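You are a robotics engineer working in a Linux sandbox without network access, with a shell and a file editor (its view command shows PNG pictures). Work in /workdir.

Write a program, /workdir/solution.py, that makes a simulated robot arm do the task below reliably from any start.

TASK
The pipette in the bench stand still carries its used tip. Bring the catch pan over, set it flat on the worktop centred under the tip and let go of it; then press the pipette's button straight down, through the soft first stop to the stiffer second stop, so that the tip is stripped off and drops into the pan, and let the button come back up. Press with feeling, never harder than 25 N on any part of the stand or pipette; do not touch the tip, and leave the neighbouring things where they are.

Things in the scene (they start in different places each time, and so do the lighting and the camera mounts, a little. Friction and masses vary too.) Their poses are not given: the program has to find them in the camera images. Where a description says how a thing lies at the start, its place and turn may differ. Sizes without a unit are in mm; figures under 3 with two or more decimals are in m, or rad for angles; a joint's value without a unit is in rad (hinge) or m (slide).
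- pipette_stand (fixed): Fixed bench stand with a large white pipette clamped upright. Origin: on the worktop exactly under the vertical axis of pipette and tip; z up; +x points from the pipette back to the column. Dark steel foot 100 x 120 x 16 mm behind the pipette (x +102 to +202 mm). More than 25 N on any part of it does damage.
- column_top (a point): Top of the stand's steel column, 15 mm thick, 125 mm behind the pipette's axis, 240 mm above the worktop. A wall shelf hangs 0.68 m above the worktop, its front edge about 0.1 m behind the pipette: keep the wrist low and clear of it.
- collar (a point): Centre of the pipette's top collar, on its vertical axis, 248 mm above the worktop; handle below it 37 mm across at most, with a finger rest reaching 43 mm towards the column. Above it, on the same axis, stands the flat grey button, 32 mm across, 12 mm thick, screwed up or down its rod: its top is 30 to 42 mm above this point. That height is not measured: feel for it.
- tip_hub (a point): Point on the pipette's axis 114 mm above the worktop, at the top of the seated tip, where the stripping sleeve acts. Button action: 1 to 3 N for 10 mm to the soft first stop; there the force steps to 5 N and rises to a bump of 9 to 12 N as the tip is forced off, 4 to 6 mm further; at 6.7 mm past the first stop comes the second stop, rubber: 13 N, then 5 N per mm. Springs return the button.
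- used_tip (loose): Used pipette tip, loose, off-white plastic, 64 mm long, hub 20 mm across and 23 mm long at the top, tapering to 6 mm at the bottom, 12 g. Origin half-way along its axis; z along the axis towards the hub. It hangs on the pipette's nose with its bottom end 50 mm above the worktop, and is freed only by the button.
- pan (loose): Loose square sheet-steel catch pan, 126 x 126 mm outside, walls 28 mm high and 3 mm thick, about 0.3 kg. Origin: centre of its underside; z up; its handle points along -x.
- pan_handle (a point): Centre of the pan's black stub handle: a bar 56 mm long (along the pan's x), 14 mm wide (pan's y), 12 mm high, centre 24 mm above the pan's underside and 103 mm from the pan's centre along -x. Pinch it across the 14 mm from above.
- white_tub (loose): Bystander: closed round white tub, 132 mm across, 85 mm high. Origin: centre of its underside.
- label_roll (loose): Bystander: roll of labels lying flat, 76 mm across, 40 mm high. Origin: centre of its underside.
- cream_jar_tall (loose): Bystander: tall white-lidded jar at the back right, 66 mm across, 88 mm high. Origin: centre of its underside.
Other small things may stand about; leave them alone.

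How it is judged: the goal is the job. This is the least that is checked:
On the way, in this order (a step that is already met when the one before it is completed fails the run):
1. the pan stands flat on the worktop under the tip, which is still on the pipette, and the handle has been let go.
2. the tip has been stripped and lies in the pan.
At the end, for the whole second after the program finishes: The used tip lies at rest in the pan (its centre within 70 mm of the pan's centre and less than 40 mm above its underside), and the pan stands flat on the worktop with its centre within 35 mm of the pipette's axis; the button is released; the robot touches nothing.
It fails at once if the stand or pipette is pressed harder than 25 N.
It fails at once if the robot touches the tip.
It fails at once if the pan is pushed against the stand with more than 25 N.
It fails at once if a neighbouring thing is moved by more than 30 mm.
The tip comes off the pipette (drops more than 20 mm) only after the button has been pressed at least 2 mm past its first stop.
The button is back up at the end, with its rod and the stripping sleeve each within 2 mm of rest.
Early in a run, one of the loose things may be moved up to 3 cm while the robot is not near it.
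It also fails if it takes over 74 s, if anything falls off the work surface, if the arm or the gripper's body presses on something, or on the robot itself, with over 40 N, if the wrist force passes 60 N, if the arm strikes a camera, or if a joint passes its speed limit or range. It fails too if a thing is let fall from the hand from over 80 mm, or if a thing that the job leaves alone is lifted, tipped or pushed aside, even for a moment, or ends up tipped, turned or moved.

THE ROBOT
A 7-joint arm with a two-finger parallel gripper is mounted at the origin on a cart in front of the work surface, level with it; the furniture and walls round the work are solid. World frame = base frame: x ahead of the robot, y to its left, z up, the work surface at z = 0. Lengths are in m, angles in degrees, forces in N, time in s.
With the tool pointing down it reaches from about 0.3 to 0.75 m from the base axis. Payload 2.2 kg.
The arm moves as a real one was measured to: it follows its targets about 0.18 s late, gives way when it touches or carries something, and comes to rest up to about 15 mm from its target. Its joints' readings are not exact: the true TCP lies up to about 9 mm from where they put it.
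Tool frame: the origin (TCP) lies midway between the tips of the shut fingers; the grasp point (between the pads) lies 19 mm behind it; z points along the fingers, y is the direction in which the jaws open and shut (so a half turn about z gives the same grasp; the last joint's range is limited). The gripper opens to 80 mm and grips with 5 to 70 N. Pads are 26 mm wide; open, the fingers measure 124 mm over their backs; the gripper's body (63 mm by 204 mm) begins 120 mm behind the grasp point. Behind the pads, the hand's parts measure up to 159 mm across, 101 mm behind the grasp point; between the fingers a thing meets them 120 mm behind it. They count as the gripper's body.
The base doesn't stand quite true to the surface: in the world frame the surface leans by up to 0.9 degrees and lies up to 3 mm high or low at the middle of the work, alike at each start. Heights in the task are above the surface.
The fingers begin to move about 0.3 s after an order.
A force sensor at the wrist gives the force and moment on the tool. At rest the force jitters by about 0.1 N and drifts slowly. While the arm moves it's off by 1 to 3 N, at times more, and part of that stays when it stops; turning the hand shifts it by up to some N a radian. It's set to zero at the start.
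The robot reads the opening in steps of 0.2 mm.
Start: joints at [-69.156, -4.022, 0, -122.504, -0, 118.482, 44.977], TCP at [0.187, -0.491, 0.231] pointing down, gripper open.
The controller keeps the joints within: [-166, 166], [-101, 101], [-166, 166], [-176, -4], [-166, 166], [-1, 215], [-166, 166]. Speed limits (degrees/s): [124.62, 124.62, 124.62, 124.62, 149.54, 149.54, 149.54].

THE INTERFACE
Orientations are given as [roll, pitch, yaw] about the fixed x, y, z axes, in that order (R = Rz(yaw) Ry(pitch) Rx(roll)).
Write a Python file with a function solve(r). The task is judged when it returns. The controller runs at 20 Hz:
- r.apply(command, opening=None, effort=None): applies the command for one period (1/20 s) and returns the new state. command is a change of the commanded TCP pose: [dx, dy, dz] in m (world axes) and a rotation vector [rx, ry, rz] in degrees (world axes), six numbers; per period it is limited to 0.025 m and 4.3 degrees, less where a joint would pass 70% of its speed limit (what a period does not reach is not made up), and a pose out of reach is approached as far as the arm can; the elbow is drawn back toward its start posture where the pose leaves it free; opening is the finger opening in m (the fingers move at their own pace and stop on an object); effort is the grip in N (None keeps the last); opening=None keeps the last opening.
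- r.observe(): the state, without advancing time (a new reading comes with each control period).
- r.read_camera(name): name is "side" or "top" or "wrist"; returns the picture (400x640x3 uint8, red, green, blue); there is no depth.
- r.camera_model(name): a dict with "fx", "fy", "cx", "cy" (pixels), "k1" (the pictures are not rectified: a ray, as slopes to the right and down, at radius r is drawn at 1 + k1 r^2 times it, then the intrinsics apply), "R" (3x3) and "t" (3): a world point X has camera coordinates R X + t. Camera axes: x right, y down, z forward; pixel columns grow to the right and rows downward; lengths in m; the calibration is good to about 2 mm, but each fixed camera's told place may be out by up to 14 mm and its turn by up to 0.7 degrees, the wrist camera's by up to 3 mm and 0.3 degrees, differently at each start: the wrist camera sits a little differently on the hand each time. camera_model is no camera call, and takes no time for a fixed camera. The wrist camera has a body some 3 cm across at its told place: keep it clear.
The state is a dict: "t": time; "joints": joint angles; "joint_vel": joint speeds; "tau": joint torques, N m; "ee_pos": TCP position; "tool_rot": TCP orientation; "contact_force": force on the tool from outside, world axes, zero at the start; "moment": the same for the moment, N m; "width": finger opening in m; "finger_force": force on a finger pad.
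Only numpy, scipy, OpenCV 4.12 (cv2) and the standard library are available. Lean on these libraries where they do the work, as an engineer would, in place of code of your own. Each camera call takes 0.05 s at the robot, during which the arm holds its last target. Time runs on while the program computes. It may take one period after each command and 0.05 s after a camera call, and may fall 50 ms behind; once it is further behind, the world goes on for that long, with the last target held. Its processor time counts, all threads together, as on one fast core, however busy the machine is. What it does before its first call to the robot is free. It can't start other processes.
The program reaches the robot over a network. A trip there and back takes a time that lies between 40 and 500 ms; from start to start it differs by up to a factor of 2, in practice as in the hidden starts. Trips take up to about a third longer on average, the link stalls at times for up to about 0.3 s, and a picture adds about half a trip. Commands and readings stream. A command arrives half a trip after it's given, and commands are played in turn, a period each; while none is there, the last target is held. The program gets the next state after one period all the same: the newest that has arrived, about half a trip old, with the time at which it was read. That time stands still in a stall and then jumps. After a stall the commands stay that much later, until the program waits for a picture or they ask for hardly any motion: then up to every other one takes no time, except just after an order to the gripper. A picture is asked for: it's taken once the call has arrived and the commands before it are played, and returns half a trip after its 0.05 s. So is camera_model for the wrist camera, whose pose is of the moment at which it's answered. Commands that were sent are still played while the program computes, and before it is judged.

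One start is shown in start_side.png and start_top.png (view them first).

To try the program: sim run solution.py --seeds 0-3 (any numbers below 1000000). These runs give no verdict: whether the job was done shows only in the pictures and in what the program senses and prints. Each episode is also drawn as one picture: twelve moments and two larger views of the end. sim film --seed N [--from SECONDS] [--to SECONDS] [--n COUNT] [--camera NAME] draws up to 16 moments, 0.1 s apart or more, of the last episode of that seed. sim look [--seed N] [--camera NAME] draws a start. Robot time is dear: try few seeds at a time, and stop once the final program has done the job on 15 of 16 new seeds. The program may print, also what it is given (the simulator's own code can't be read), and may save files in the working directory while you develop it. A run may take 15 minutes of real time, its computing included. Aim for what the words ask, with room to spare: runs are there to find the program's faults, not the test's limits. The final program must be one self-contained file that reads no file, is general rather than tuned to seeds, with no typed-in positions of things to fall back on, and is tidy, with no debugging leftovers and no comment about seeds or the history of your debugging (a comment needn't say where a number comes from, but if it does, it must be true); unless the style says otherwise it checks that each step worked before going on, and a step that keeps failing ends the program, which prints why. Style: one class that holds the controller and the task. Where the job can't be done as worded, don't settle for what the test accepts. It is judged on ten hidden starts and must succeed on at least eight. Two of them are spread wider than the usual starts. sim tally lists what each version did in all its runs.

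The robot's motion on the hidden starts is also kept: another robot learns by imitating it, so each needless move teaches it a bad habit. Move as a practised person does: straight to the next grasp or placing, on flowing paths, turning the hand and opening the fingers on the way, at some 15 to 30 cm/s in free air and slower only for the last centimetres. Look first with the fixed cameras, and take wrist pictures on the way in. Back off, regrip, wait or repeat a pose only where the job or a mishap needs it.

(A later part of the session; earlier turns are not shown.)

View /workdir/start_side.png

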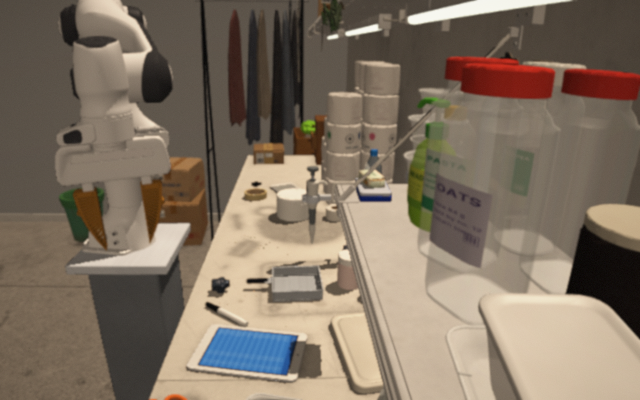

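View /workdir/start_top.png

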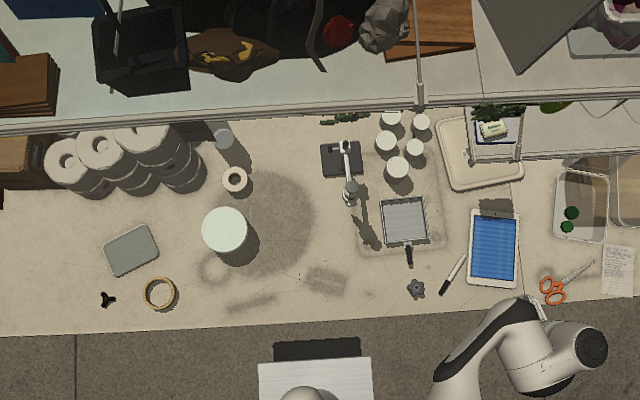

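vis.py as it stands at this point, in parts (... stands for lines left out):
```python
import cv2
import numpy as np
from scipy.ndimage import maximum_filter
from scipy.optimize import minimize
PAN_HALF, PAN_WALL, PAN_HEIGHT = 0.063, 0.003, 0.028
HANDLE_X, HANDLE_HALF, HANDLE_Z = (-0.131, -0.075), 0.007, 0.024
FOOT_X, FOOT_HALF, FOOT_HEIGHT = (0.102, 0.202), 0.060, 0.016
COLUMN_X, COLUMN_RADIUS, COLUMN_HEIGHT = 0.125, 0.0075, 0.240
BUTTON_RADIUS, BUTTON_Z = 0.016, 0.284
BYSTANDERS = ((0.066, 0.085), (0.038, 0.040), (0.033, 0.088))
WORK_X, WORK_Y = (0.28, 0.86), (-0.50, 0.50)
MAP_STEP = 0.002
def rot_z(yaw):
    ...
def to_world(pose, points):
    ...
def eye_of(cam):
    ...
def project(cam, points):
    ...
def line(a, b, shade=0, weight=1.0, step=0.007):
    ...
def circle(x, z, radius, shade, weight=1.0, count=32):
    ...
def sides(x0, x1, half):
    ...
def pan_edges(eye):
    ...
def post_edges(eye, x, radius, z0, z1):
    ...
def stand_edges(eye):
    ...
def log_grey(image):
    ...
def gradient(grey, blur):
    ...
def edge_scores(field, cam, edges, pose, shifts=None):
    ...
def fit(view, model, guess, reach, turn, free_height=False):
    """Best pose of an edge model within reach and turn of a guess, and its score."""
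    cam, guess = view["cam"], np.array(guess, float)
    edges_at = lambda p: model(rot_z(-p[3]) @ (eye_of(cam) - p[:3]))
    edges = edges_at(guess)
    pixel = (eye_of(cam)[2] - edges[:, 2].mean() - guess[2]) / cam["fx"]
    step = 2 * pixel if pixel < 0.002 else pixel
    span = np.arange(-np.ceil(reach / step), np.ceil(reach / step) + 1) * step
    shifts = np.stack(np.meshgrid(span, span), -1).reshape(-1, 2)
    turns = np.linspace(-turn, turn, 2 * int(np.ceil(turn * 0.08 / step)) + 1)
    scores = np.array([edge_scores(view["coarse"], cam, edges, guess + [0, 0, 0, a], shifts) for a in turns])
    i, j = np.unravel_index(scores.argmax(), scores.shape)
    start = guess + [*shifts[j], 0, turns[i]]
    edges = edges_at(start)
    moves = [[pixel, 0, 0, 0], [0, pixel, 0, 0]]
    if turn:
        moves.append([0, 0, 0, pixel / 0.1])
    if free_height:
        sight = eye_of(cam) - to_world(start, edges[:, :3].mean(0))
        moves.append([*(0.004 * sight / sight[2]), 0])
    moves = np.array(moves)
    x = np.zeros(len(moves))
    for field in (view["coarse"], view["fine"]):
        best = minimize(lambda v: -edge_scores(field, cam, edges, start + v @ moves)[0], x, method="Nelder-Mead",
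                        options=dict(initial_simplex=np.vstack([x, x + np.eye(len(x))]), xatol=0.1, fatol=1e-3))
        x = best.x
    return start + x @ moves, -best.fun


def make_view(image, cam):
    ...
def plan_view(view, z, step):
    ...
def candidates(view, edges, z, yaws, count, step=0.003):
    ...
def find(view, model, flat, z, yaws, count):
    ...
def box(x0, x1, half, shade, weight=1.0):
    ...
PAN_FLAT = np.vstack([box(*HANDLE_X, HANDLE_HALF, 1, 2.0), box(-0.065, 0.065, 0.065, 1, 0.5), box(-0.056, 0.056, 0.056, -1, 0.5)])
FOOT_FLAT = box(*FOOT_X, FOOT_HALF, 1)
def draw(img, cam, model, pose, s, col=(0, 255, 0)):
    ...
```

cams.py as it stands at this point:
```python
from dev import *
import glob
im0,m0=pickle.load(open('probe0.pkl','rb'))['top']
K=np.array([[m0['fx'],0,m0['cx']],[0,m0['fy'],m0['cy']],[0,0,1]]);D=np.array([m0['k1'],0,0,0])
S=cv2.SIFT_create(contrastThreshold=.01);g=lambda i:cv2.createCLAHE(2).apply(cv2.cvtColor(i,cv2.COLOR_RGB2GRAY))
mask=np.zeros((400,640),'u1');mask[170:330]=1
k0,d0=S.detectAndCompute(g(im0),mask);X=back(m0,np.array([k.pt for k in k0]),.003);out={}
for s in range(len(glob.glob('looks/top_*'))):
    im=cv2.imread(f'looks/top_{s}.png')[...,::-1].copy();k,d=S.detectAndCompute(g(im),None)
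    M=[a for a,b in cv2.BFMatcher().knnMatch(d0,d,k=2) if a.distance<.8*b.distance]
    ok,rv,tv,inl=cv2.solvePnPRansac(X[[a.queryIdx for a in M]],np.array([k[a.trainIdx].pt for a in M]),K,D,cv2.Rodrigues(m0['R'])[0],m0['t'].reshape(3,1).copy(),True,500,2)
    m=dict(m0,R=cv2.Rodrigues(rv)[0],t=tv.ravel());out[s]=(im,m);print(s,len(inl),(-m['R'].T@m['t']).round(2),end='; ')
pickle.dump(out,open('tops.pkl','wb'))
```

```bash
cd /workdir; cat > solution.py <<'E'
"""Set the catch pan under the pipette, then strip the used tip into it.

Lengths are in m, angles in rad, forces in N.
A thing's pose is [x, y, z, yaw]. A hand pose is [x, y, z, yaw, lean, roll] of the TCP,
where lean tips the wrist back towards the robot.
"""
import cv2
import numpy as np
from scipy.interpolate import BPoly, interp1d
from scipy.ndimage import maximum_filter
from scipy.optimize import least_squares, minimize
from scipy.spatial.transform import Rotation

# The things
PAN_HALF, PAN_WALL, PAN_HEIGHT = 0.063, 0.003, 0.028
HANDLE_X, HANDLE_HALF, HANDLE_Z = (-0.131, -0.075), 0.007, 0.024
FOOT_X, FOOT_HALF, FOOT_HEIGHT = (0.102, 0.202), 0.060, 0.016
COLUMN_X, COLUMN_RADIUS, COLUMN_HEIGHT = 0.125, 0.0075, 0.240
CLAMP_Z, CLAMP_ARM_HALF = 0.188, 0.006
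BUTTON_RADIUS, BUTTON_Z = 0.016, 0.284
TUB, ROLL, JAR = (0.066, 0.085), (0.038, 0.040), (0.032, 0.088)  # radius, height
ROLL_HOLE = 0.019
SEARCH_X, SEARCH_Y = (0.28, 0.86), (-0.50, 0.50)

# The robot
PERIOD = 0.05
ARM_LAG = 0.18
ARM_STIFFNESS = 1500.0  # N/m, on the high side
SHOULDER_Z, WRIST_BACK, WRIST_OFFSET, TIGHTEST_FOLD = 0.333, 0.317, 0.088, 0.201
FINGERTIP_HALF = 0.011
POSE_SCALE = np.array([1, 1, 1, 0.25, 0.25, 0.25])  # weighs angles against lengths

# The way the job is done
GRIP_LEAN = np.radians(14)  # keeps the wrist camera off the pipette's clamp
PRESS_LEAN = np.radians(22)  # keeps the wrist away from the shelf
GRIP_AT = np.array([-0.105, 0.0, 0.010])  # TCP in the pan's frame
GRIP_OPENING, GRIP_FORCE = 0.042, 70.0
HOVER_HEIGHT = 0.15
LIFT = 0.011  # half of the room between the pan's rim and the tip
AIR_SPEED, CARRY_SPEED = 0.27, 0.20
MARGIN = 0.035
PRESS_FORCE, SECOND_STOP_FORCE, SECOND_STOP_TRAVEL = 18.0, 15.5, 0.014
CENTRED = 0.025
TRIES = 3


class TipStripper:
    """The controller and the task."""

    def __init__(self, robot):
        self.r = robot
        self.top_cam = robot.camera_model("top")
        self.first_view = self.make_view(robot.read_camera("top"), self.top_cam)
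        asked = robot.observe()["t"]
        wrist_cam = robot.camera_model("wrist")
        self.state = robot.observe()
        self.lag = int(round((self.state["t"] - asked + ARM_LAG) / PERIOD))  # periods, command to reading
        tool = self.tool_rotation()
        self.cam_turn = wrist_cam["R"] @ tool
        self.cam_place = tool.T @ (self.eye_of(wrist_cam) - self.state["ee_pos"])
        self.wrist_cam = wrist_cam

        self.goal = self.hand_pose()  # where the hand should be
        self.bias = np.zeros(6)  # added to the goal against sag and friction
        self.sent = [self.goal.copy()]
        self.stale = 0  # periods since the last fresh reading
        self.forces = [self.state["contact_force"]]

        self.pan = self.stand = None
        self.things = []  # (pose, radius, height) of the round bystanders
        self.registered = False  # whether the top camera's offset has been taken out

    # ------------------------------------------------------------------ the task

    def run(self):
        self.survey()
        self.attempt("placing the pan", self.place_pan)
        self.attempt("stripping the tip", self.strip_tip)

    @staticmethod
    def attempt(name, step):
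        """Repeat a step, which returns what went wrong or None, until it works."""
        for _ in range(TRIES):
            fault = step()
            if fault is None:
                return
            print(f"{name}: {fault}")
        raise RuntimeError(f"{name} failed {TRIES} times")

    def survey(self):
        """Find the pan, the stand and the bystanders in the top camera's picture."""
        view = self.first_view
        pan_plan = np.vstack([self.outline(*HANDLE_X, HANDLE_HALF, HANDLE_Z, 1, 2.0),
                              self.outline(-0.065, 0.065, 0.065, HANDLE_Z, 1, 0.5),
                              self.outline(-0.056, 0.056, 0.056, HANDLE_Z, -1, 0.5)])
        foot_plan = self.outline(*FOOT_X, FOOT_HALF, FOOT_HEIGHT / 2, 1, 1.0)
        self.pan = self.find("pan", view, self.pan_edges, pan_plan, 90)
        self.stand = self.find("stand", view, self.stand_edges, foot_plan, 52.5)
        for size, count, least in ((TUB, 1, 0.3), (ROLL, 1, 0.4), (JAR, 6, 0.52)):
            for guess in self.candidates(view, self.lid_edges(*size), [0.0], count):
                pose, score = self.fit(view, lambda eye: self.lid_edges(*size), guess, 0.003, 0)
                taken = [self.pan, self.stand] + [thing[0] for thing in self.things]
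                if score > least and (size != JAR or min(np.linalg.norm((pose - p)[:2]) for p in taken) > 0.05):
                    self.things.append((pose, *size))
        for pose, radius, _ in self.things:
            if np.linalg.norm((pose - self.stand)[:2]) < radius + PAN_HALF - CENTRED:
                raise RuntimeError("a thing that must be left alone stands where the pan has to go")

    def place_pan(self):
        fault = self.grasp_pan()
        if fault is None:
            fault = self.carry_pan()
        if fault is None:
            self.look_at_button()
            fault = self.check_pan()
        return fault

    def grasp_pan(self):
        hover = self.grip_pose(self.pan) + [0, 0, HOVER_HEIGHT, 0, 0, 0]
        self.follow(self.plan(hover, GRIP_OPENING), AIR_SPEED, opening=GRIP_OPENING)
        pan, score = self.fit(self.look(), self.pan_edges, self.pan, 0.06, 0.2, free_height=True)
        if score < 0.4:
            return "the wrist camera does not see the pan"
        grip = self.grip_pose(pan)
        above = grip + [0, 0, HOVER_HEIGHT / 2, 0, 0, 0]
        if not self.follow(self.curve([self.goal, above, above, grip]), AIR_SPEED, landing=1.0, guard=10.0):
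            self.pan = pan
            return "the hand met something on its way down to the handle"

        self.step(opening=0.0, effort=GRIP_FORCE)
        if not self.registered:
            self.register(pan)
        self.pan = pan
        self.route = self.plan_carry()
        self.wait_until(lambda: self.state["finger_force"] > GRIP_FORCE / 2 or self.state["width"] < 0.004, 3.0)
        if abs(self.state["width"] - 2 * HANDLE_HALF) > 0.004:
            self.let_go()
            return "the fingers missed the handle"
        return None

    def register(self, pan):
        """Carry the top camera's findings over to where the wrist camera sees the pan.

        A fresh picture is used, because the pan or a bystander may have been moved.
        """
        view = self.make_view(self.r.read_camera("top"), self.top_cam)
        seen, score = self.fit(view, self.pan_edges, self.pan, 0.036, 0.2)
        shift = (pan - (seen if score > 0.3 else self.pan)) * [1, 1, 1, 0]
        self.stand = self.stand + shift
        for i, (pose, *size) in enumerate(self.things):
            seen, score = self.fit(view, lambda eye: self.lid_edges(*size), pose, 0.033, 0)
            self.things[i] = ((seen if score > 0.5 else pose) + shift, *size)
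        self.registered = True

    def carry_pan(self):
        arrived = self.follow(self.route, CARRY_SPEED, landing=0.8, guard=12.0, lift=LIFT)
        held = self.state["width"] > HANDLE_HALF
        landed = self.set_down()
        self.pan = self.held_pan_pose(self.hand_pose())
        self.let_go()
        if not arrived:
            return "the pan met something on the way"
        if not held:
            return "the pan slipped out of the fingers"
        return None if landed else "the worktop was not felt under the pan"

    def set_down(self):
        """Lower the pan until the worktop takes its weight."""
        carrying, start = self.force(6)[2], self.goal[2]
        while self.force()[2] - carrying < 3.5:
            lowered = start - self.goal[2]
            if lowered > LIFT + 0.025:
                return False
            self.goal[2] -= PERIOD * (0.03 if lowered < LIFT else 0.01)
            self.step(adapt=(1, 1, 0, 1, 0, 0))
        return True

    def let_go(self):
        self.step(opening=GRIP_OPENING, adapt=0)
        self.wait_until(lambda: self.state["width"] > 2 * HANDLE_HALF + 0.006, 3.0)
        if self.state["width"] < 2 * HANDLE_HALF + 0.006:
            raise RuntimeError("the fingers do not open")

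    def look_at_button(self):
        """Come up just short of the button, shutting the fingers, and measure its place."""
        yaw = np.clip(self.goal[3], -0.35, 0.35)
        spot = self.to_world([*self.stand[:3], yaw], [-0.045, 0, BUTTON_Z + 0.04])
        end = np.array([*spot, yaw, PRESS_LEAN, 0])
        rise = self.goal + [0, 0, end[2] - self.goal[2], 0, 0, 0]
        path = self.curve([self.goal, (self.goal + rise) / 2, (2 * rise + end) / 3, end])
        self.follow(path, AIR_SPEED, shut_above=self.stand[2] + 0.05)
        self.view = self.look()
        stand, score = self.fit(self.view, self.stand_edges, self.stand, 0.036, 0.07)
        if score < 0.3:
            raise RuntimeError("the wrist camera does not see the stand")
        rim = self.circle(0, BUTTON_Z, BUTTON_RADIUS, 0, 48)
        self.stand = self.fit(self.view, lambda eye: rim, stand, 0.003, 0)[0]
        self.stand_on_worktop = stand

    def check_pan(self):
        pan, score = self.fit(self.view, self.pan_edges, self.pan, 0.036, 0.1)
        if score < 0.2:
            return "the pan is not to be seen under the tip"
        self.pan = pan
        off = np.linalg.norm((pan - self.stand)[:2])
        return None if off < CENTRED else f"the pan stands {1000 * off:.0f} mm off the pipette's axis"

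    def strip_tip(self):
        """Press the button with the lower corner of the shut fingertips, and let it up again."""
        yaw = self.goal[3]
        corner = FINGERTIP_HALF * np.array([np.cos(PRESS_LEAN), 0, np.sin(PRESS_LEAN)])
        spot = self.to_world([*self.stand[:3], yaw], corner + [0, 0, BUTTON_Z + 0.012])
        ready = np.array([*spot, yaw, PRESS_LEAN, 0])
        over = np.array([*spot[:2], *self.goal[2:]])
        self.follow(self.curve([self.goal, over, over, ready]), AIR_SPEED / 2)
        fault = self.press()
        self.follow(self.curve([self.goal, over]), 0.08, adapt=0)
        self.wait_until(lambda: self.hand_pose()[2] > over[2] - 0.012, 2.0)
        if fault is not None:
            self.look_at_button()
        return fault

    def press(self):
        """Push straight down to the second stop, ever slower as the force builds up."""
        free, touched, deepest = self.force(6), None, self.stand[2] + BUTTON_Z - 0.034
        delay = 1.3 * self.lag * PERIOD
        for _ in range(int(14 / PERIOD)):
            force, z = self.force() - free, self.hand_pose()[2]
            if touched is None and force[2] > 1.2:
                touched = z
            if force[2] > SECOND_STOP_FORCE:
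                travel = touched - z
                return None if travel > SECOND_STOP_TRAVEL else f"a hard stop after only {1000 * travel:.0f} mm"
            if np.linalg.norm(force) > PRESS_FORCE + 2:
                return "the button pushes the fingers aside"
            if z < deepest:
                return "the fingers missed the button"
            unseen = self.sent[max(0, len(self.sent) - 1 - self.lag - self.stale)][2] - self.sent[-1][2]
            room = (PRESS_FORCE - force[2]) / ARM_STIFFNESS - unseen
            self.goal[2] -= PERIOD * np.clip(room / 0.15, 0, 0.025)
            if force[2] > 3 and not self.stale:
                self.goal[:2] += PERIOD * force[:2] * 0.5 / (ARM_STIFFNESS * delay)
            self.step(adapt=(1, 1, 0, 0, 0, 0) if force[2] < 3 else 0)
        return "the second stop was not reached"

    # ------------------------------------------------------------------ control

    def tool_rotation(self):
        return Rotation.from_euler("xyz", self.state["tool_rot"], degrees=True).as_matrix()

    def hand_pose(self):
        roll, pitch, yaw = np.radians(self.state["tool_rot"])
        return np.array([*self.state["ee_pos"], yaw, -pitch, roll % (2 * np.pi) - np.pi])

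    @staticmethod
    def hand_rotation(pose):
        """Axes of the hand: x forward, y to its left, z up from the fingertips."""
        return Rotation.from_euler("ZYX", pose[..., 3:] * [1, -1, 1])

    def force(self, count=3):
        return np.median(self.forces[-count:], axis=0)

    def step(self, opening=None, effort=None, adapt=1):
        """Command the goal for one period, and learn the bias along the axes in adapt."""
        command, last = self.goal + self.bias, self.sent[-1]
        turn = (self.hand_rotation(command) * self.hand_rotation(last).inv()).as_rotvec(degrees=True)
        before = self.state["t"]
        self.state = self.r.apply([*(command - last)[:3], *turn], opening=opening, effort=effort)
        self.sent.append(command)
        self.stale = self.stale + 1 if self.state["t"] == before else 0
        if self.stale:
            return
        self.forces.append(self.state["contact_force"])
        due = np.array([self.sent[max(0, len(self.sent) - 1 - self.lag + k)] for k in (-2, 0, 2)])
        error = (due.mean(0) - self.hand_pose() - self.bias) * POSE_SCALE
        # An error along the way the hand is moving may be mere lateness, so it is discounted.
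        moving = (due[2] - due[0]) * POSE_SCALE
        error -= moving * (moving @ error) / (moving @ moving + 0.002 ** 2)
        bias = self.bias + 0.1 * np.multiply(adapt, error) / POSE_SCALE
        self.bias = np.clip(bias, -0.018 / POSE_SCALE, 0.018 / POSE_SCALE)

    def wait_until(self, done, seconds):
        for _ in range(int(seconds / PERIOD)):
            if done():
                return
            self.step(adapt=0)

    def follow(self, path, speed, landing=0.5, guard=None, lift=0.0, opening=None, shut_above=None, adapt=1):
        """Glide along a path. Returns False if a force above the guard stopped the hand."""
        length = np.r_[0, np.cumsum(np.linalg.norm(np.diff(path, axis=0) * POSE_SCALE, axis=1) + 1e-9)]
        takeoff, lead = 0.5, 0.3 if lift else 0.0
        duration = max(length[-1] / speed + (takeoff + landing) / 2, 0.75 * (takeoff + landing))
        t = PERIOD * np.arange(1, int((lead + duration) / PERIOD) + 1)
        covered = np.cumsum(self.ease((t - lead) / takeoff) * self.ease((lead + duration - t) / landing))
        poses = interp1d(length / length[-1], path, axis=0)(covered / covered[-1])
        poses[:, 2] += lift * self.ease(t / 0.4)
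        free = self.force(6)
        for pose in poses:
            self.goal = pose
            if shut_above is not None and pose[2] > shut_above:
                opening, shut_above = 0.0, None
            self.step(opening=opening, adapt=adapt)
            opening = None
            if guard and np.linalg.norm(self.force() - free) > guard:
                self.follow(self.curve([self.goal, self.hand_pose()]), AIR_SPEED, adapt=0)
                return False
        return True

    @staticmethod
    def ease(u):
        return np.sin(np.pi / 2 * np.clip(u, 0, 1)) ** 2

    def look(self):
        """A wrist picture, taken as the hand comes to rest."""
        for _ in range(3):
            self.step(adapt=0)
        image = self.r.read_camera("wrist")
        self.state = self.r.observe()
        self.sent += [self.sent[-1]] * self.lag
        tool = self.tool_rotation()
        turn = self.cam_turn @ tool.T
        eye = self.state["ee_pos"] + tool @ self.cam_place
        return self.make_view(image, dict(self.wrist_cam, R=turn, t=-turn @ eye))

    # ------------------------------------------------------------------ planning

    @staticmethod
    def curve(controls, count=60):
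        return BPoly(np.array(controls)[:, None], [0, 1])(np.linspace(0, 1, count))

    def grip_pose(self, pan):
        return np.array([*self.to_world(pan, GRIP_AT), pan[3], GRIP_LEAN, 0])

    def held_pan_pose(self, hand):
        return np.array([*self.to_world(hand[:4], -GRIP_AT), hand[3]])

    def obstacles(self):
        """Balls [x, y, z, radius] that fill the stand and the bystanders, and which of them bar the pan."""
        tall = [[0, 0, z, 0.020] for z in np.arange(0.13, 0.29, 0.025)] + [[0, 0, 0.08, 0.012]]
        tall += [[x, 0, CLAMP_Z - 0.006, 0.016] for x in (-0.02, 0.035, 0.065, 0.095, COLUMN_X)]
        tall += [[0.03, 0, 0.24, 0.014], [COLUMN_X, 0, COLUMN_HEIGHT, 0.01], [COLUMN_X, 0.04, CLAMP_Z, 0.014]]
        low = [[x, y, HANDLE_Z, 0.002] for x, y in self.outline(*FOOT_X, FOOT_HALF, 0, 0, 0, 0.012, 0)[:, :2]]
        tall, low = ([[*self.to_world(self.stand, b[:3]), b[3]] for b in balls] for balls in (tall, low))
        for pose, radius, height in self.things:
            low.append([*pose[:2], pose[2] + HANDLE_Z, radius])
            tall.append([*pose[:2], pose[2] + height - radius / 2, radius])
        return np.array(low + tall), np.arange(len(low) + len(tall)) < len(low)

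    def clearance(self, path, obstacles, opening, with_pan):
        """The gap between each ball and the hand (with the pan, if held) at each pose of a path."""
        balls, low = obstacles
        half = opening / 2
        boxes = np.array([[0, 0, 0.025, 0.013, half + 0.022, 0.025],  # fingertips: centre, half sizes
                          [0, 0, 0.095, 0.020, half + 0.040, 0.045],  # fingers
                          [0, 0, 0.177, 0.032, 0.102, 0.038],  # body
                          [0, 0, 0.300, 0.050, 0.050, 0.085],  # wrist
                          [*self.cam_place * [1, -1, -1], 0.016, 0.016, 0.016]])
        apart = balls[:, :3] - path[:, None, :3]
        local = apart @ self.hand_rotation(path).as_matrix()
        gap = self.box_distance(np.abs(local[:, :, None] - boxes[:, :3]) - boxes[:, 3:]).min(2)
        if with_pan:
            level = apart[:, low] @ Rotation.from_euler("z", path[:, 3]).as_matrix() + GRIP_AT
            gap[:, low] = np.minimum(gap[:, low], self.box_distance(np.abs(level[..., :2]) - PAN_HALF))
        return gap - balls[:, 3]

    @staticmethod
    def box_distance(beyond):
        return np.linalg.norm(np.maximum(beyond, 0), axis=-1) + np.minimum(beyond.max(-1), 0)

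    def elbow_room(self, path):
        """How much nearer the wrist could come to the shoulder before the elbow is fully folded."""
        wrist = path[:, :3] + WRIST_BACK * self.hand_rotation(path).as_matrix()[:, :, 2]
        out = np.linalg.norm(wrist[:, :2], axis=1) - WRIST_OFFSET * np.cos(path[:, 4])
        return np.hypot(out, wrist[:, 2] - WRIST_OFFSET * np.sin(path[:, 4]) - SHOULDER_Z) - TIGHTEST_FOLD

    def path_costs(self, path, obstacles, opening, with_pan):
        """Residuals that favour a short path, clear of things and within the arm's reach."""
        crowding = np.maximum(1 - self.clearance(path, obstacles, opening, with_pan).min(1) / MARGIN, 0)
        cramping = np.maximum(1 - self.elbow_room(path) / 0.025, 0)
        strides = np.diff(path, axis=0)[:, :4] * [1, 1, 1, 0.12] * np.sqrt(len(path))
        return np.r_[strides.ravel(), 0.25 * crowding ** 2, 0.25 * cramping ** 2]

    def plan(self, end, opening):
        """A path for the empty hand, which first rises if it is down among the things."""
        obstacles = self.obstacles()
        inner = np.linspace(self.goal, end, 4)[1:3]
        inner[:, 2] = np.maximum(inner[:, 2], end[2])

        def bend(v, count=60):
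            return self.curve([self.goal, *(inner + np.pad(v.reshape(2, 3), ((0, 0), (0, 3)))), end], count)

        best = least_squares(lambda v: self.path_costs(bend(v, 24), obstacles, opening, False), np.zeros(6),
                             bounds=([-0.2, -0.2, -1e-3] * 2, 0.2), x_scale=0.05, ftol=1e-2, max_nfev=12)
        return bend(best.x)

    def plan_carry(self):
        """A level path that brings the held pan under the tip, turned as suits the arm and the neighbours."""
        obstacles = self.obstacles()

        def route(v, count=60):
            end = self.grip_pose([*(self.stand[:2] + v[:2]), self.pan[2], v[2]])
            inner = np.linspace(self.goal, end, 4)[1:3]
            inner[:, [0, 1, 3]] += v[3:].reshape(2, 3)
            return self.curve([self.goal, *inner, end], count)

        def costs(v):
            return np.r_[self.path_costs(route(v, 20), obstacles, 2 * HANDLE_HALF, True), 16 * v[:2]]

        limit = np.array([0.016, 0.016, 1.1, 0.3, 0.3, 1.0, 0.3, 0.3, 1.0])
        starts = [np.array([0, 0, yaw, -back, 0, 0, -back, 0, 0]) for yaw, back in ((-0.6, 0.03), (0.6, 0.03))]
        fits = [least_squares(costs, v, bounds=(-limit, limit), x_scale=limit, ftol=1e-2, max_nfev=15) for v in starts]
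        path = route(min(fits, key=lambda f: f.cost).x)
        gaps = self.clearance(path, obstacles, 2 * HANDLE_HALF, True)
        if (gaps < np.minimum(gaps[0], 0) - 0.003).any():
            self.let_go()
            raise RuntimeError("there is no clear way for the pan to the pipette")
        return path

    # ------------------------------------------------------------------ edge models
    # An edge sample is [x, y, z, direction (3), shade, weight]. Shade is 1 where the picture
    # is darker on the edge's left, -1 where it is lighter, and 0 where it may be either.

    @staticmethod
    def line(a, b, shade=0, weight=1.0, step=0.007, inset=0.06):
        a, b = np.array(a, float), np.array(b, float)
        length = np.linalg.norm(b - a)
        u = np.linspace(inset, 1 - inset, max(3, int(length / step)))[:, None]
        return np.hstack([a + u * (b - a), np.tile([*(b - a) / length, shade, weight], (len(u), 1))])

    @staticmethod
    def circle(x, z, radius, shade, count):
        angle = np.linspace(0, 2 * np.pi, count, endpoint=False)
        c, s, one = np.cos(angle), np.sin(angle), np.ones(count)
        return np.column_stack([x + radius * c, radius * s, z * one, -s, c, 0 * one, shade * one, one])

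    @staticmethod
    def sides(x0, x1, half):
        """The sides of a rectangle, anticlockwise: start, end and outward normal."""
        corners = np.array([[x0, -half], [x1, -half], [x1, half], [x0, half]])
        return zip(corners, np.roll(corners, -1, 0), np.array([[0, -1], [1, 0], [0, 1], [-1, 0]]))

    def outline(self, x0, x1, half, z, shade, weight, step=0.004, inset=0.06):
        return np.vstack([self.line([*a, z], [*b, z], shade, weight, step, inset)
                          for a, b, _ in self.sides(x0, x1, half)])

    def pan_edges(self, eye):
        """The pan's edges as seen from a point in its own frame."""
        edges = []
        for half, floor, outward in ((PAN_HALF, 0.0, 1), (PAN_HALF - PAN_WALL, PAN_WALL, -1)):
            for a, b, normal in self.sides(-half, half, half):
                edges.append(self.line([*a, PAN_HEIGHT], [*b, PAN_HEIGHT]))
                if outward * normal @ (eye[:2] - a) > 0.12 * eye[2]:
                    edges.append(self.line([*a, floor], [*b, floor], weight=0.5))
        for a, b, normal in self.sides(*HANDLE_X, HANDLE_HALF):
            z = HANDLE_Z - 0.003 * np.sign(normal @ (eye[:2] - a))
            edges.append(self.line([*a, z], [*b, z], 1, 2.0, 0.004))
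        return np.vstack(edges)

    def stand_edges(self, eye):
        """The stand's edges as seen from a point above it, in its own frame."""
        edges = [self.circle(0, BUTTON_Z, BUTTON_RADIUS, 1, 24),
                 self.circle(COLUMN_X, COLUMN_HEIGHT, COLUMN_RADIUS, 1, 10),
                 self.line([0.045, -CLAMP_ARM_HALF, CLAMP_Z], [0.108, -CLAMP_ARM_HALF, CLAMP_Z], -1),
                 self.line([0.108, CLAMP_ARM_HALF, CLAMP_Z], [0.045, CLAMP_ARM_HALF, CLAMP_Z], -1)]
        for a, b, normal in self.sides(*FOOT_X, FOOT_HALF):
            z = 0.002 if normal @ (eye[:2] - a) > 0 else FOOT_HEIGHT - 0.002
            edges.append(self.line([*a, z], [*b, z], 1, step=0.005))
        return np.vstack(edges)

    def lid_edges(self, radius, height):
        rim = self.circle(0, height, radius, -1, 32)
        return np.vstack([rim, self.circle(0, height, ROLL_HOLE, 1, 32)]) if (radius, height) == ROLL else rim

    # ------------------------------------------------------------------ vision

    @staticmethod
    def yaw_matrix(yaw):
        c, s = np.cos(yaw), np.sin(yaw)
        return np.array([[c, -s, 0], [s, c, 0], [0, 0, 1]])

    def to_world(self, pose, points):
        return np.asarray(points) @ self.yaw_matrix(pose[3]).T + pose[:3]

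    @staticmethod
    def eye_of(cam):
        return -cam["R"].T @ cam["t"]

    @staticmethod
    def project(cam, points):
        c = points @ cam["R"].T + cam["t"]
        slope = c[..., :2] / np.maximum(c[..., 2:], 0.02)
        bend = 1 + cam["k1"] * np.minimum((slope ** 2).sum(-1, keepdims=True), 2.0)
        return slope * bend * [cam["fx"], cam["fy"]] + [cam["cx"], cam["cy"]]

    @staticmethod
    def gradient(grey, blur):
        """The brightness gradient, squashed so that faint and strong edges count nearly alike."""
        smooth = cv2.GaussianBlur(grey, (0, 0), blur)
        g = np.dstack([cv2.Scharr(smooth, -1, 1, 0), cv2.Scharr(smooth, -1, 0, 1)]) * np.float32(blur / 32)
        return g / (np.hypot(g[..., :1], g[..., 1:]) + np.float32(0.04))

    def make_view(self, image, cam):
        # Blue is favoured because it best tells white and grey things from the beige worktop.
        grey = np.log(image.astype(np.float32) @ np.float32([0.1, 0.2, 0.7]) + 8)
        return dict(cam=cam, grey=grey, coarse=self.gradient(grey, 1.3), fine=self.gradient(grey, 0.7))

    def candidates(self, view, edges, yaws, count, step=0.003):
        """The likeliest poses of a flat edge model anywhere on the worktop."""
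        x, y = np.meshgrid(np.arange(*SEARCH_X, step), np.arange(*SEARCH_Y, step), indexing="ij")
        grid = self.project(view["cam"], np.dstack([x, y, np.full_like(x, edges[0, 2])])).astype(np.float32)
        plan = cv2.remap(view["grey"], grid, None, cv2.INTER_LINEAR, borderMode=cv2.BORDER_REPLICATE)
        along_y, along_x = cv2.split(self.gradient(plan, 0.9))
        half = int(np.linalg.norm(edges[:, :2], axis=1).max() / step) + 2
        scores = []
        for yaw in yaws:
            points, directions = edges[:, :3] @ self.yaw_matrix(yaw).T, edges[:, 3:6] @ self.yaw_matrix(yaw).T
            row, col = np.rint(points[:, :2] / step + half).astype(int).T
            kernel = np.zeros((2, 2 * half + 1, 2 * half + 1), np.float32)
            kernel[:, row, col] = directions[:, :2].T * edges[:, 6] * edges[:, 7]
            scores.append(cv2.filter2D(along_x, -1, kernel[1], borderType=cv2.BORDER_CONSTANT)
                          - cv2.filter2D(along_y, -1, kernel[0], borderType=cv2.BORDER_CONSTANT))
        best, which = np.max(scores, 0), np.argmax(scores, 0)
        peaks = np.argwhere(best == maximum_filter(best, 11))
        peaks = peaks[np.argsort(-best[tuple(peaks.T)])[:count]]
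        return [np.array([x[i, j], y[i, j], 0, yaws[which[i, j]]]) for i, j in peaks]

    def find(self, name, view, model, flat_edges, most_degrees):
        yaws = np.radians(np.arange(-most_degrees, most_degrees + 1, 7.5))
        fits = [self.fit(view, model, guess, 0.009, 0.12) for guess in self.candidates(view, flat_edges, yaws, 3)]
        pose, score = max(fits, key=lambda f: f[1])
        if score < 0.38:
            raise RuntimeError(f"the top camera does not see the {name}")
        return pose

    def edge_scores(self, field, cam, edges, pose, shifts=np.zeros((1, 2))):
        """How well (up to 1) the edges lie on the picture's, with the pose shifted by each [dx, dy]."""
        points = self.to_world(pose, edges[:, :3])
        nudges = [edges[:, 3:6] @ self.yaw_matrix(pose[3]).T, [1, 0, 0], [0, 1, 0]]
        pixels = self.project(cam, np.array([points] + [points + 1e-3 * np.asarray(d) for d in nudges]))
        slopes = (1e3 * (pixels[1:] - pixels[0])).astype(np.float32)
        along = slopes[0] / np.linalg.norm(slopes[0], axis=1, keepdims=True)
        grid = pixels[0].astype(np.float32) + np.tensordot(shifts.astype(np.float32), slopes[1:], 1)
        g = cv2.remap(field, grid, None, cv2.INTER_LINEAR)
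        across = g[..., 1] * along[:, 0] - g[..., 0] * along[:, 1]
        shade, weight = edges[:, 6:].T.astype(np.float32)
        return np.where(shade == 0, np.abs(across), across * shade) @ weight / weight.sum()

    def fit(self, view, model, guess, reach, turn, free_height=False):
        """The best pose of an edge model within a reach and a turn of the guess, and its score."""
        cam, eye = view["cam"], self.eye_of(view["cam"])
        edges = model((eye - guess[:3]) @ self.yaw_matrix(guess[3]))
        pixel = (eye[2] - guess[2] - edges[:, 2].mean()) / cam["fx"]
        step = min(2.5 * pixel, 0.003)
        span = step * np.arange(-np.ceil(reach / step), np.ceil(reach / step) + 1)
        shifts = np.stack(np.meshgrid(span, span), -1).reshape(-1, 2)
        turns = np.linspace(-turn, turn, 2 * int(np.ceil(0.08 * turn / step)) + 1)
        scores = np.array([self.edge_scores(view["coarse"], cam, edges, guess + [0, 0, 0, a], shifts) for a in turns])
        i, j = np.unravel_index(scores.argmax(), scores.shape)
        start = guess + [*shifts[j], 0, turns[i]]

        edges = model((eye - start[:3]) @ self.yaw_matrix(start[3]))
        moves = [[pixel, 0, 0, 0], [0, pixel, 0, 0]]
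        if turn:
            moves.append([0, 0, 0, pixel / 0.1])
        if free_height:
            sight = eye - self.to_world(start, edges[:, :3].mean(0))
            moves.append([*(0.004 * sight / sight[2]), 0])
        v = np.zeros(len(moves))
        for field in (view["coarse"], view["fine"]):
            best = minimize(lambda w: -self.edge_scores(field, cam, edges, start + w @ moves)[0], v,
                            method="Nelder-Mead",
                            options=dict(initial_simplex=np.vstack([v, v + np.eye(len(v))]), xatol=0.1, fatol=1e-3))
            v = best.x
        return start + v @ moves, -best.fun


def solve(r):
    try:
        TipStripper(r).run()
    except RuntimeError as error:
        print(f"Stopped: {error}")
E
cat > t3.py <<'E'
from solution import *
import pickle,time,sys,dev
cv2.setNumThreads(1)
T=pickle.load(open('tops.pkl','rb'));P=pickle.load(open('probe0.pkl','rb'));I=[]
class R:
    def __init__(s,k):s.k=k
    def camera_model(s,n):return T[s.k][1] if n=='top' else P[n][1]
    def read_camera(s,n):return T[s.k][0]
    def observe(s):return P['s']
log,pics=pickle.load(open('ex.pkl','rb'));j=TipStripper(R(0))
for p in pics: j.state=p[2];print(round(p[2]['joints'][3]),j.elbow_room(j.hand_pose()[None]).round(3),end='; ')
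print()
for s,(im,m) in T.items():
    j=TipStripper(R(s));j.let_go=lambda:0;t=time.process_time();o=im[...,::-1].copy()
    try:
        j.survey();t1=time.process_time()
        a=j.plan(j.grip_pose(j.pan)+[0,0,HOVER_HEIGHT,0,0,0],.042);t2=time.process_time()
        j.goal=j.grip_pose(j.pan);c=j.plan_carry();t3=time.process_time();ob=j.obstacles()
        g=j.clearance(c,ob,.014,True).min(1);e=j.held_pan_pose(c[-1])
        print(s,'t %.2f %.2f %.2f'%(t1-t,t2-t1,t3-t2),'appr gap %.0f el %.0f'%(1e3*j.clearance(a,ob,.042,False).min(),1e3*j.elbow_room(a).min()),'grasp %.0f'%(1e3*j.clearance(c[:1],ob,.042,False).min()),'carry %.0f %.0f %.0f el %.0f'%(g[0]*1e3,g.min()*1e3,g[-1]*1e3,1e3*j.elbow_room(c).min()),'off %.0f yaw %.0f->%.0f'%(1e3*np.linalg.norm((e-j.stand)[:2]),np.degrees(j.pan[3]),np.degrees(e[3])))
        for h in list(c[::12])+[c[-1]]:
            cv2.polylines(o,[dev.proj(m,j.to_world(j.held_pan_pose(h),[[-.063,-.063,0],[.063,-.063,0],[.063,.063,0],[-.063,.063,0],[-.063,0,0],[-.131,0,0],[-.063,0,0]])).round().astype(np.int32)],True,(0,200,0),1)
        for q,col in((a,(255,0,0)),(c,(0,0,255))):cv2.polylines(o,[dev.proj(m,q[:,:3]*[1,1,0]).round().astype(np.int32)],False,col,1)
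    except RuntimeError as e: print(s,e)
    for p,r,h in j.things: cv2.circle(o,tuple(dev.proj(m,p[:3]).round().astype(int)),int(r*340),(255,0,255))
    I.append(cv2.putText(o[110:330,130:490].copy(),str(s),(5,20),0,.7,(0,0,255),2))
for p in range(3):cv2.imwrite(f'm{p}.png',np.vstack([np.hstack(I[k:k+5]) for k in range(30*p,30*p+30,5)]))
E
OPENBLAS_NUM_THREADS=1 python3 t3.py
```

View /workdir/m0.png

```text
-122 [0.286]; -145 [0.172]; -146 [0.166]; -163 [0.071]; -171 [0.022]; -152 [0.139]; -136 [0.221]; -126 [0.252]; -120 [0.299]; -159 [0.096]; 
0 t 0.43 0.01 0.08 appr gap 145 el 174 grasp 141 carry 5 5 23 el 82 off 1 yaw -28->10
1 t 0.40 0.01 0.08 appr gap 90 el 29 grasp 38 carry 51 25 25 el 124 off 1 yaw -4->-29
2 t 0.42 0.01 0.13 appr gap 14 el 192 grasp 13 carry 13 13 22 el 34 off 1 yaw -14->13
3 t 0.37 0.01 0.08 appr gap 175 el 95 grasp 164 carry 83 22 22 el 73 off 1 yaw -7->22
4 t 0.38 0.01 0.07 appr gap 67 el 47 grasp -3 carry 11 11 23 el 153 off 1 yaw 9->-38
5 t 0.40 0.01 0.10 appr gap 174 el 159 grasp 151 carry 30 20 20 el 87 off 2 yaw -26->2
6 t 0.40 0.01 0.11 appr gap 104 el 197 grasp 102 carry 51 21 21 el 40 off 1 yaw 9->15
7 t 0.39 0.01 0.10 appr gap 47 el 90 grasp 120 carry 51 18 18 el 81 off 2 yaw -33->-44
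8 a thing that must be left alone stands where the pan has to go
9 t 0.41 0.01 0.10 appr gap 105 el 97 grasp 96 carry 69 20 20 el 19 off 2 yaw -20->38
10 t 0.39 0.01 0.10 appr gap 29 el 86 grasp 100 carry 38 18 18 el 51 off 2 yaw -27->-49
11 t 0.40 0.01 0.08 appr gap 124 el 36 grasp 69 carry 69 26 26 el 107 off 1 yaw -4->-27
12 t 0.41 0.01 0.08 appr gap 93 el 44 grasp 90 carry 74 29 29 el 71 off 0 yaw 5->-20
13 t 0.40 0.01 0.10 appr gap 24 el 89 grasp 47 carry -1 -1 26 el 40 off 1 yaw 13->-24
14 t 0.38 0.01 0.10 appr gap 117 el 107 grasp 141 carry 41 12 12 el 124 off 4 yaw -19->-25
15 t 0.38 0.01 0.06 appr gap 85 el 39 grasp 34 carry 48 25 25 el 69 off 1 yaw 7->-39
16 t 0.37 0.01 0.13 appr gap 51 el 45 grasp 118 carry 86 5 5 el 12 off 12 yaw 12->-33
17 t 0.39 0.01 0.07 appr gap 70 el 55 grasp 38 carry 47 17 17 el 36 off 4 yaw 19->-36
18 t 0.38 0.01 0.07 appr gap 32 el 84 grasp 38 carry 37 28 28 el 109 off 0 yaw 20->-10
19 t 0.40 0.01 0.08 appr gap 99 el 82 grasp 104 carry 36 25 25 el 159 off 1 yaw -25->-28
20 t 0.40 0.01 0.07 appr gap 210 el 107 grasp 201 carry 78 22 22 el 70 off 1 yaw -26->27
21 t 0.39 0.01 0.10 appr gap 187 el 104 grasp 167 carry 11 11 20 el 43 off 2 yaw -0->8
22 t 0.41 0.01 0.11 appr gap 112 el 71 grasp 55 carry 40 15 15 el 146 off 3 yaw -23->-49
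23 t 0.40 0.01 0.09 appr gap 112 el 34 grasp 84 carry 84 30 30 el 92 off 0 yaw 4->-27
24 t 0.40 0.01 0.07 appr gap 132 el 35 grasp 82 carry 70 19 19 el 83 off 2 yaw 12->-18
25 t 0.41 0.01 0.10 appr gap 103 el 115 grasp 96 carry 42 18 18 el 19 off 3 yaw 17->38
26 t 0.42 0.01 0.11 appr gap 140 el 45 grasp 74 carry 74 18 18 el 80 off 2 yaw -10->-26
27 t 0.41 0.01 0.11 appr gap 83 el 59 grasp 67 carry 58 22 22 el 62 off 1 yaw -3->-26
28 t 0.42 0.01 0.10 appr gap 33 el 72 grasp 82 carry 21 17 17 el 45 off 4 yaw -7->-42
29 t 0.40 0.01 0.09 appr gap 56 el 101 grasp 63 carry 32 18 18 el 69 off 2 yaw -6->-15
30 t 0.39 0.01 0.09 appr gap 311 el 226 grasp 297 carry 147 18 18 el 52 off 3 yaw 15->49
31 t 0.40 0.01 0.07 appr gap 64 el 63 grasp 52 carry 16 16 28 el 50 off 1 yaw 14->-22
32 t 0.39 0.01 0.08 appr gap 175 el 122 grasp 166 carry 160 20 20 el 101 off 2 yaw -13->10
33 t 0.42 0.01 0.10 appr gap 101 el 42 grasp 49 carry 49 22 22 el 102 off 1 yaw -7->-17
34 t 0.39 0.01 0.08 appr gap 181 el 161 grasp 161 carry 5 5 17 el 35 off 3 yaw -3->36
35 t 0.41 0.03 0.10 appr gap 22 el 116 grasp 192 carry 58 20 20 el 45 off 2 yaw -22->-51
36 t 0.41 0.01 0.08 appr gap 97 el 60 grasp 35 carry 36 15 15 el 69 off 4 yaw -6->-20
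37 t 0.42 0.01 0.09 appr gap 140 el 224 grasp 139 carry 139 19 19 el 38 off 2 yaw -6->29
38 t 0.42 0.01 0.12 appr gap 24 el 112 grasp 14 carry 26 16 16 el 23 off 3 yaw -41->-37
39 t 0.41 0.01 0.09 appr gap 164 el 205 grasp 137 carry 44 16 16 el 20 off 4 yaw -4->38
40 t 0.42 0.01 0.11 appr gap 151 el 135 grasp 151 carry 3 3 19 el 23 off 2 yaw -23->35
41 t 0.39 0.01 0.10 appr gap 21 el 122 grasp 14 carry 14 14 25 el 115 off 1 yaw 16->-8
42 t 0.40 0.01 0.12 appr gap 43 el 83 grasp 87 carry 36 22 22 el 43 off 2 yaw 7->-16
43 t 0.41 0.01 0.09 appr gap 221 el 218 grasp 204 carry 48 20 20 el 116 off 2 yaw 11->38
44 t 0.41 0.01 0.11 appr gap 115 el 175 grasp 110 carry 31 22 22 el 55 off 1 yaw -5->24
45 t 0.41 0.01 0.12 appr gap 55 el 87 grasp 138 carry 63 13 13 el 126 off 4 yaw -27->-63
46 t 0.40 0.01 0.13 appr gap 53 el 186 grasp 51 carry 34 21 21 el 27 off 1 yaw 14->30
47 t 0.42 0.01 0.10 appr gap 42 el 68 grasp 42 carry 42 28 29 el 110 off 1 yaw 39->-10
48 t 0.42 0.01 0.10 appr gap 190 el 92 grasp 178 carry 66 22 22 el 72 off 1 yaw 1->14
49 t 0.40 0.01 0.09 appr gap 117 el 34 grasp 70 carry 65 22 22 el 98 off 2 yaw 16->-12
50 t 0.39 0.01 0.10 appr gap 68 el 55 grasp -10 carry -1 -1 21 el 154 off 2 yaw 2->-52
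51 t 0.40 0.01 0.08 appr gap 67 el 81 grasp 53 carry 37 29 29 el 130 off 0 yaw 10->-19
52 t 0.38 0.01 0.07 appr gap 108 el 44 grasp 52 carry 52 25 25 el 131 off 1 yaw -5->-33
53 t 0.38 0.01 0.08 appr gap 91 el 134 grasp 82 carry 14 14 25 el 50 off 1 yaw 10->33
54 t 0.39 0.01 0.10 appr gap 54 el 35 grasp 101 carry 73 15 15 el 21 off 4 yaw 32->-47
55 t 0.38 0.01 0.10 appr gap 211 el 200 grasp 194 carry 38 20 20 el 113 off 3 yaw 12->63
56 t 0.38 0.01 0.09 appr gap 64 el 154 grasp 51 carry 10 10 27 el 99 off 1 yaw 0->22
57 t 0.39 0.01 0.08 appr gap 186 el 130 grasp 167 carry 11 11 21 el 55 off 2 yaw -4->22
58 t 0.39 0.01 0.10 appr gap 280 el 143 grasp 266 carry 110 17 17 el 88 off 3 yaw -3->22
59 t 0.40 0.06 0.14 appr gap 7 el 212 grasp 27 carry 27 20 20 el 43 off 1 yaw -13->-37
60 t 0.40 0.01 0.10 appr gap 110 el 43 grasp 91 carry 27 23 23 el 86 off 1 yaw -22->-46
61 t 0.40 0.03 0.14 appr gap 23 el 59 grasp 53 carry 36 16 16 el 51 off 3 yaw 17->-45
62 t 0.41 0.01 0.10 appr gap 96 el 52 grasp 33 carry 37 18 18 el 132 off 2 yaw -32->-25
63 t 0.39 0.01 0.07 appr gap 207 el 163 grasp 190 carry 34 17 18 el 18 off 3 yaw 2->41
64 t 0.40 0.03 0.13 appr gap 17 el 107 grasp 26 carry 26 22 22 el 34 off 1 yaw -9->-31
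65 t 0.42 0.01 0.14 appr gap 85 el 170 grasp 83 carry 52 8 8 el 98 off 7 yaw -6->15
66 t 0.41 0.01 0.17 appr gap 109 el 175 grasp 91 carry 33 16 16 el 56 off 3 yaw 24->55
67 t 0.41 0.01 0.09 appr gap 94 el 123 grasp 87 carry 15 15 21 el 21 off 1 yaw -36->17
68 t 0.41 0.01 0.13 appr gap 86 el 204 grasp 65 carry 38 22 22 el 72 off 2 yaw 20->28
69 t 0.39 0.01 0.09 appr gap 62 el 66 grasp 73 carry 53 21 21 el 30 off 2 yaw 29->-10
70 t 0.39 0.01 0.08 appr gap 181 el 179 grasp 172 carry 44 22 22 el 74 off 2 yaw 2->30
71 t 0.39 0.01 0.11 appr gap 78 el 150 grasp 60 carry 28 25 25 el 103 off 1 yaw 5->5
72 t 0.38 0.01 0.09 appr gap 178 el 173 grasp 157 carry 2 2 22 el 74 off 2 yaw -13->10
73 t 0.39 0.01 0.12 appr gap 82 el 87 grasp 73 carry 71 22 22 el 20 off 1 yaw -18->29
74 t 0.41 0.01 0.09 appr gap 44 el 61 grasp 79 carry 67 25 25 el 22 off 1 yaw 30->-26
75 t 0.40 0.01 0.09 appr gap 129 el 207 grasp 92 carry 38 22 22 el 155 off 1 yaw 21->37
76 t 0.39 0.01 0.09 appr gap 65 el 24 grasp 145 carry 57 18 18 el 24 off 2 yaw -21->-22
77 t 0.40 0.02 0.09 appr gap 23 el 56 grasp 67 carry 62 24 24 el 29 off 1 yaw 29->-24
78 t 0.41 0.01 0.10 appr gap 69 el 187 grasp 66 carry 66 18 18 el 72 off 3 yaw -3->14
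79 t 0.38 0.01 0.16 appr gap 93 el 219 grasp 41 carry 23 20 20 el 229 off 2 yaw 31->63
80 t 0.39 0.01 0.07 appr gap 83 el 37 grasp 28 carry 42 18 18 el 55 off 3 yaw 1->-25
81 t 0.38 0.03 0.13 appr gap 22 el 89 grasp 25 carry 25 18 18 el 19 off 2 yaw 13->-35
82 t 0.39 0.01 0.07 appr gap 166 el 123 grasp 157 carry 12 12 24 el 33 off 1 yaw -15->29
83 t 0.38 0.01 0.09 appr gap 142 el 147 grasp 132 carry 9 9 20 el 62 off 2 yaw 9->6
84 t 0.38 0.01 0.09 appr gap 132 el 62 grasp 76 carry 49 22 22 el 106 off 2 yaw -3->-14
85 t 0.39 0.01 0.11 appr gap 119 el 214 grasp 118 carry 33 18 18 el 41 off 3 yaw -9->26
86 t 0.39 0.01 0.10 appr gap 49 el 62 grasp 179 carry 71 16 16 el 25 off 3 yaw -24->-40
87 t 0.41 0.01 0.08 appr gap 133 el 77 grasp 78 carry 24 17 17 el 179 off 2 yaw -36->-43
88 t 0.41 0.01 0.10 appr gap 90 el 59 grasp 32 carry 38 21 21 el 82 off 2 yaw 12->-21
89 t 0.42 0.01 0.15 appr gap 219 el 182 grasp 218 carry 65 24 24 el 133 off 1 yaw 18->57
90 t 0.41 0.01 0.12 appr gap 184 el 144 grasp 164 carry 8 8 16 el 81 off 3 yaw 39->24
91 t 0.40 0.01 0.07 appr gap 27 el 96 grasp 110 carry 110 19 19 el 35 off 2 yaw -14->-37
92 t 0.40 0.03 0.10 appr gap 22 el 93 grasp 164 carry 8 8 17 el 19 off 4 yaw -42->-48
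93 t 0.40 0.01 0.16 appr gap 111 el 203 grasp 70 carry 33 18 18 el 145 off 2 yaw 34->63
94 t 0.41 0.01 0.11 appr gap 42 el 68 grasp 100 carry 67 16 16 el 23 off 3 yaw 23->-45
95 t 0.41 0.01 0.10 appr gap 209 el 141 grasp 191 carry 35 19 19 el 103 off 3 yaw -5->52
```

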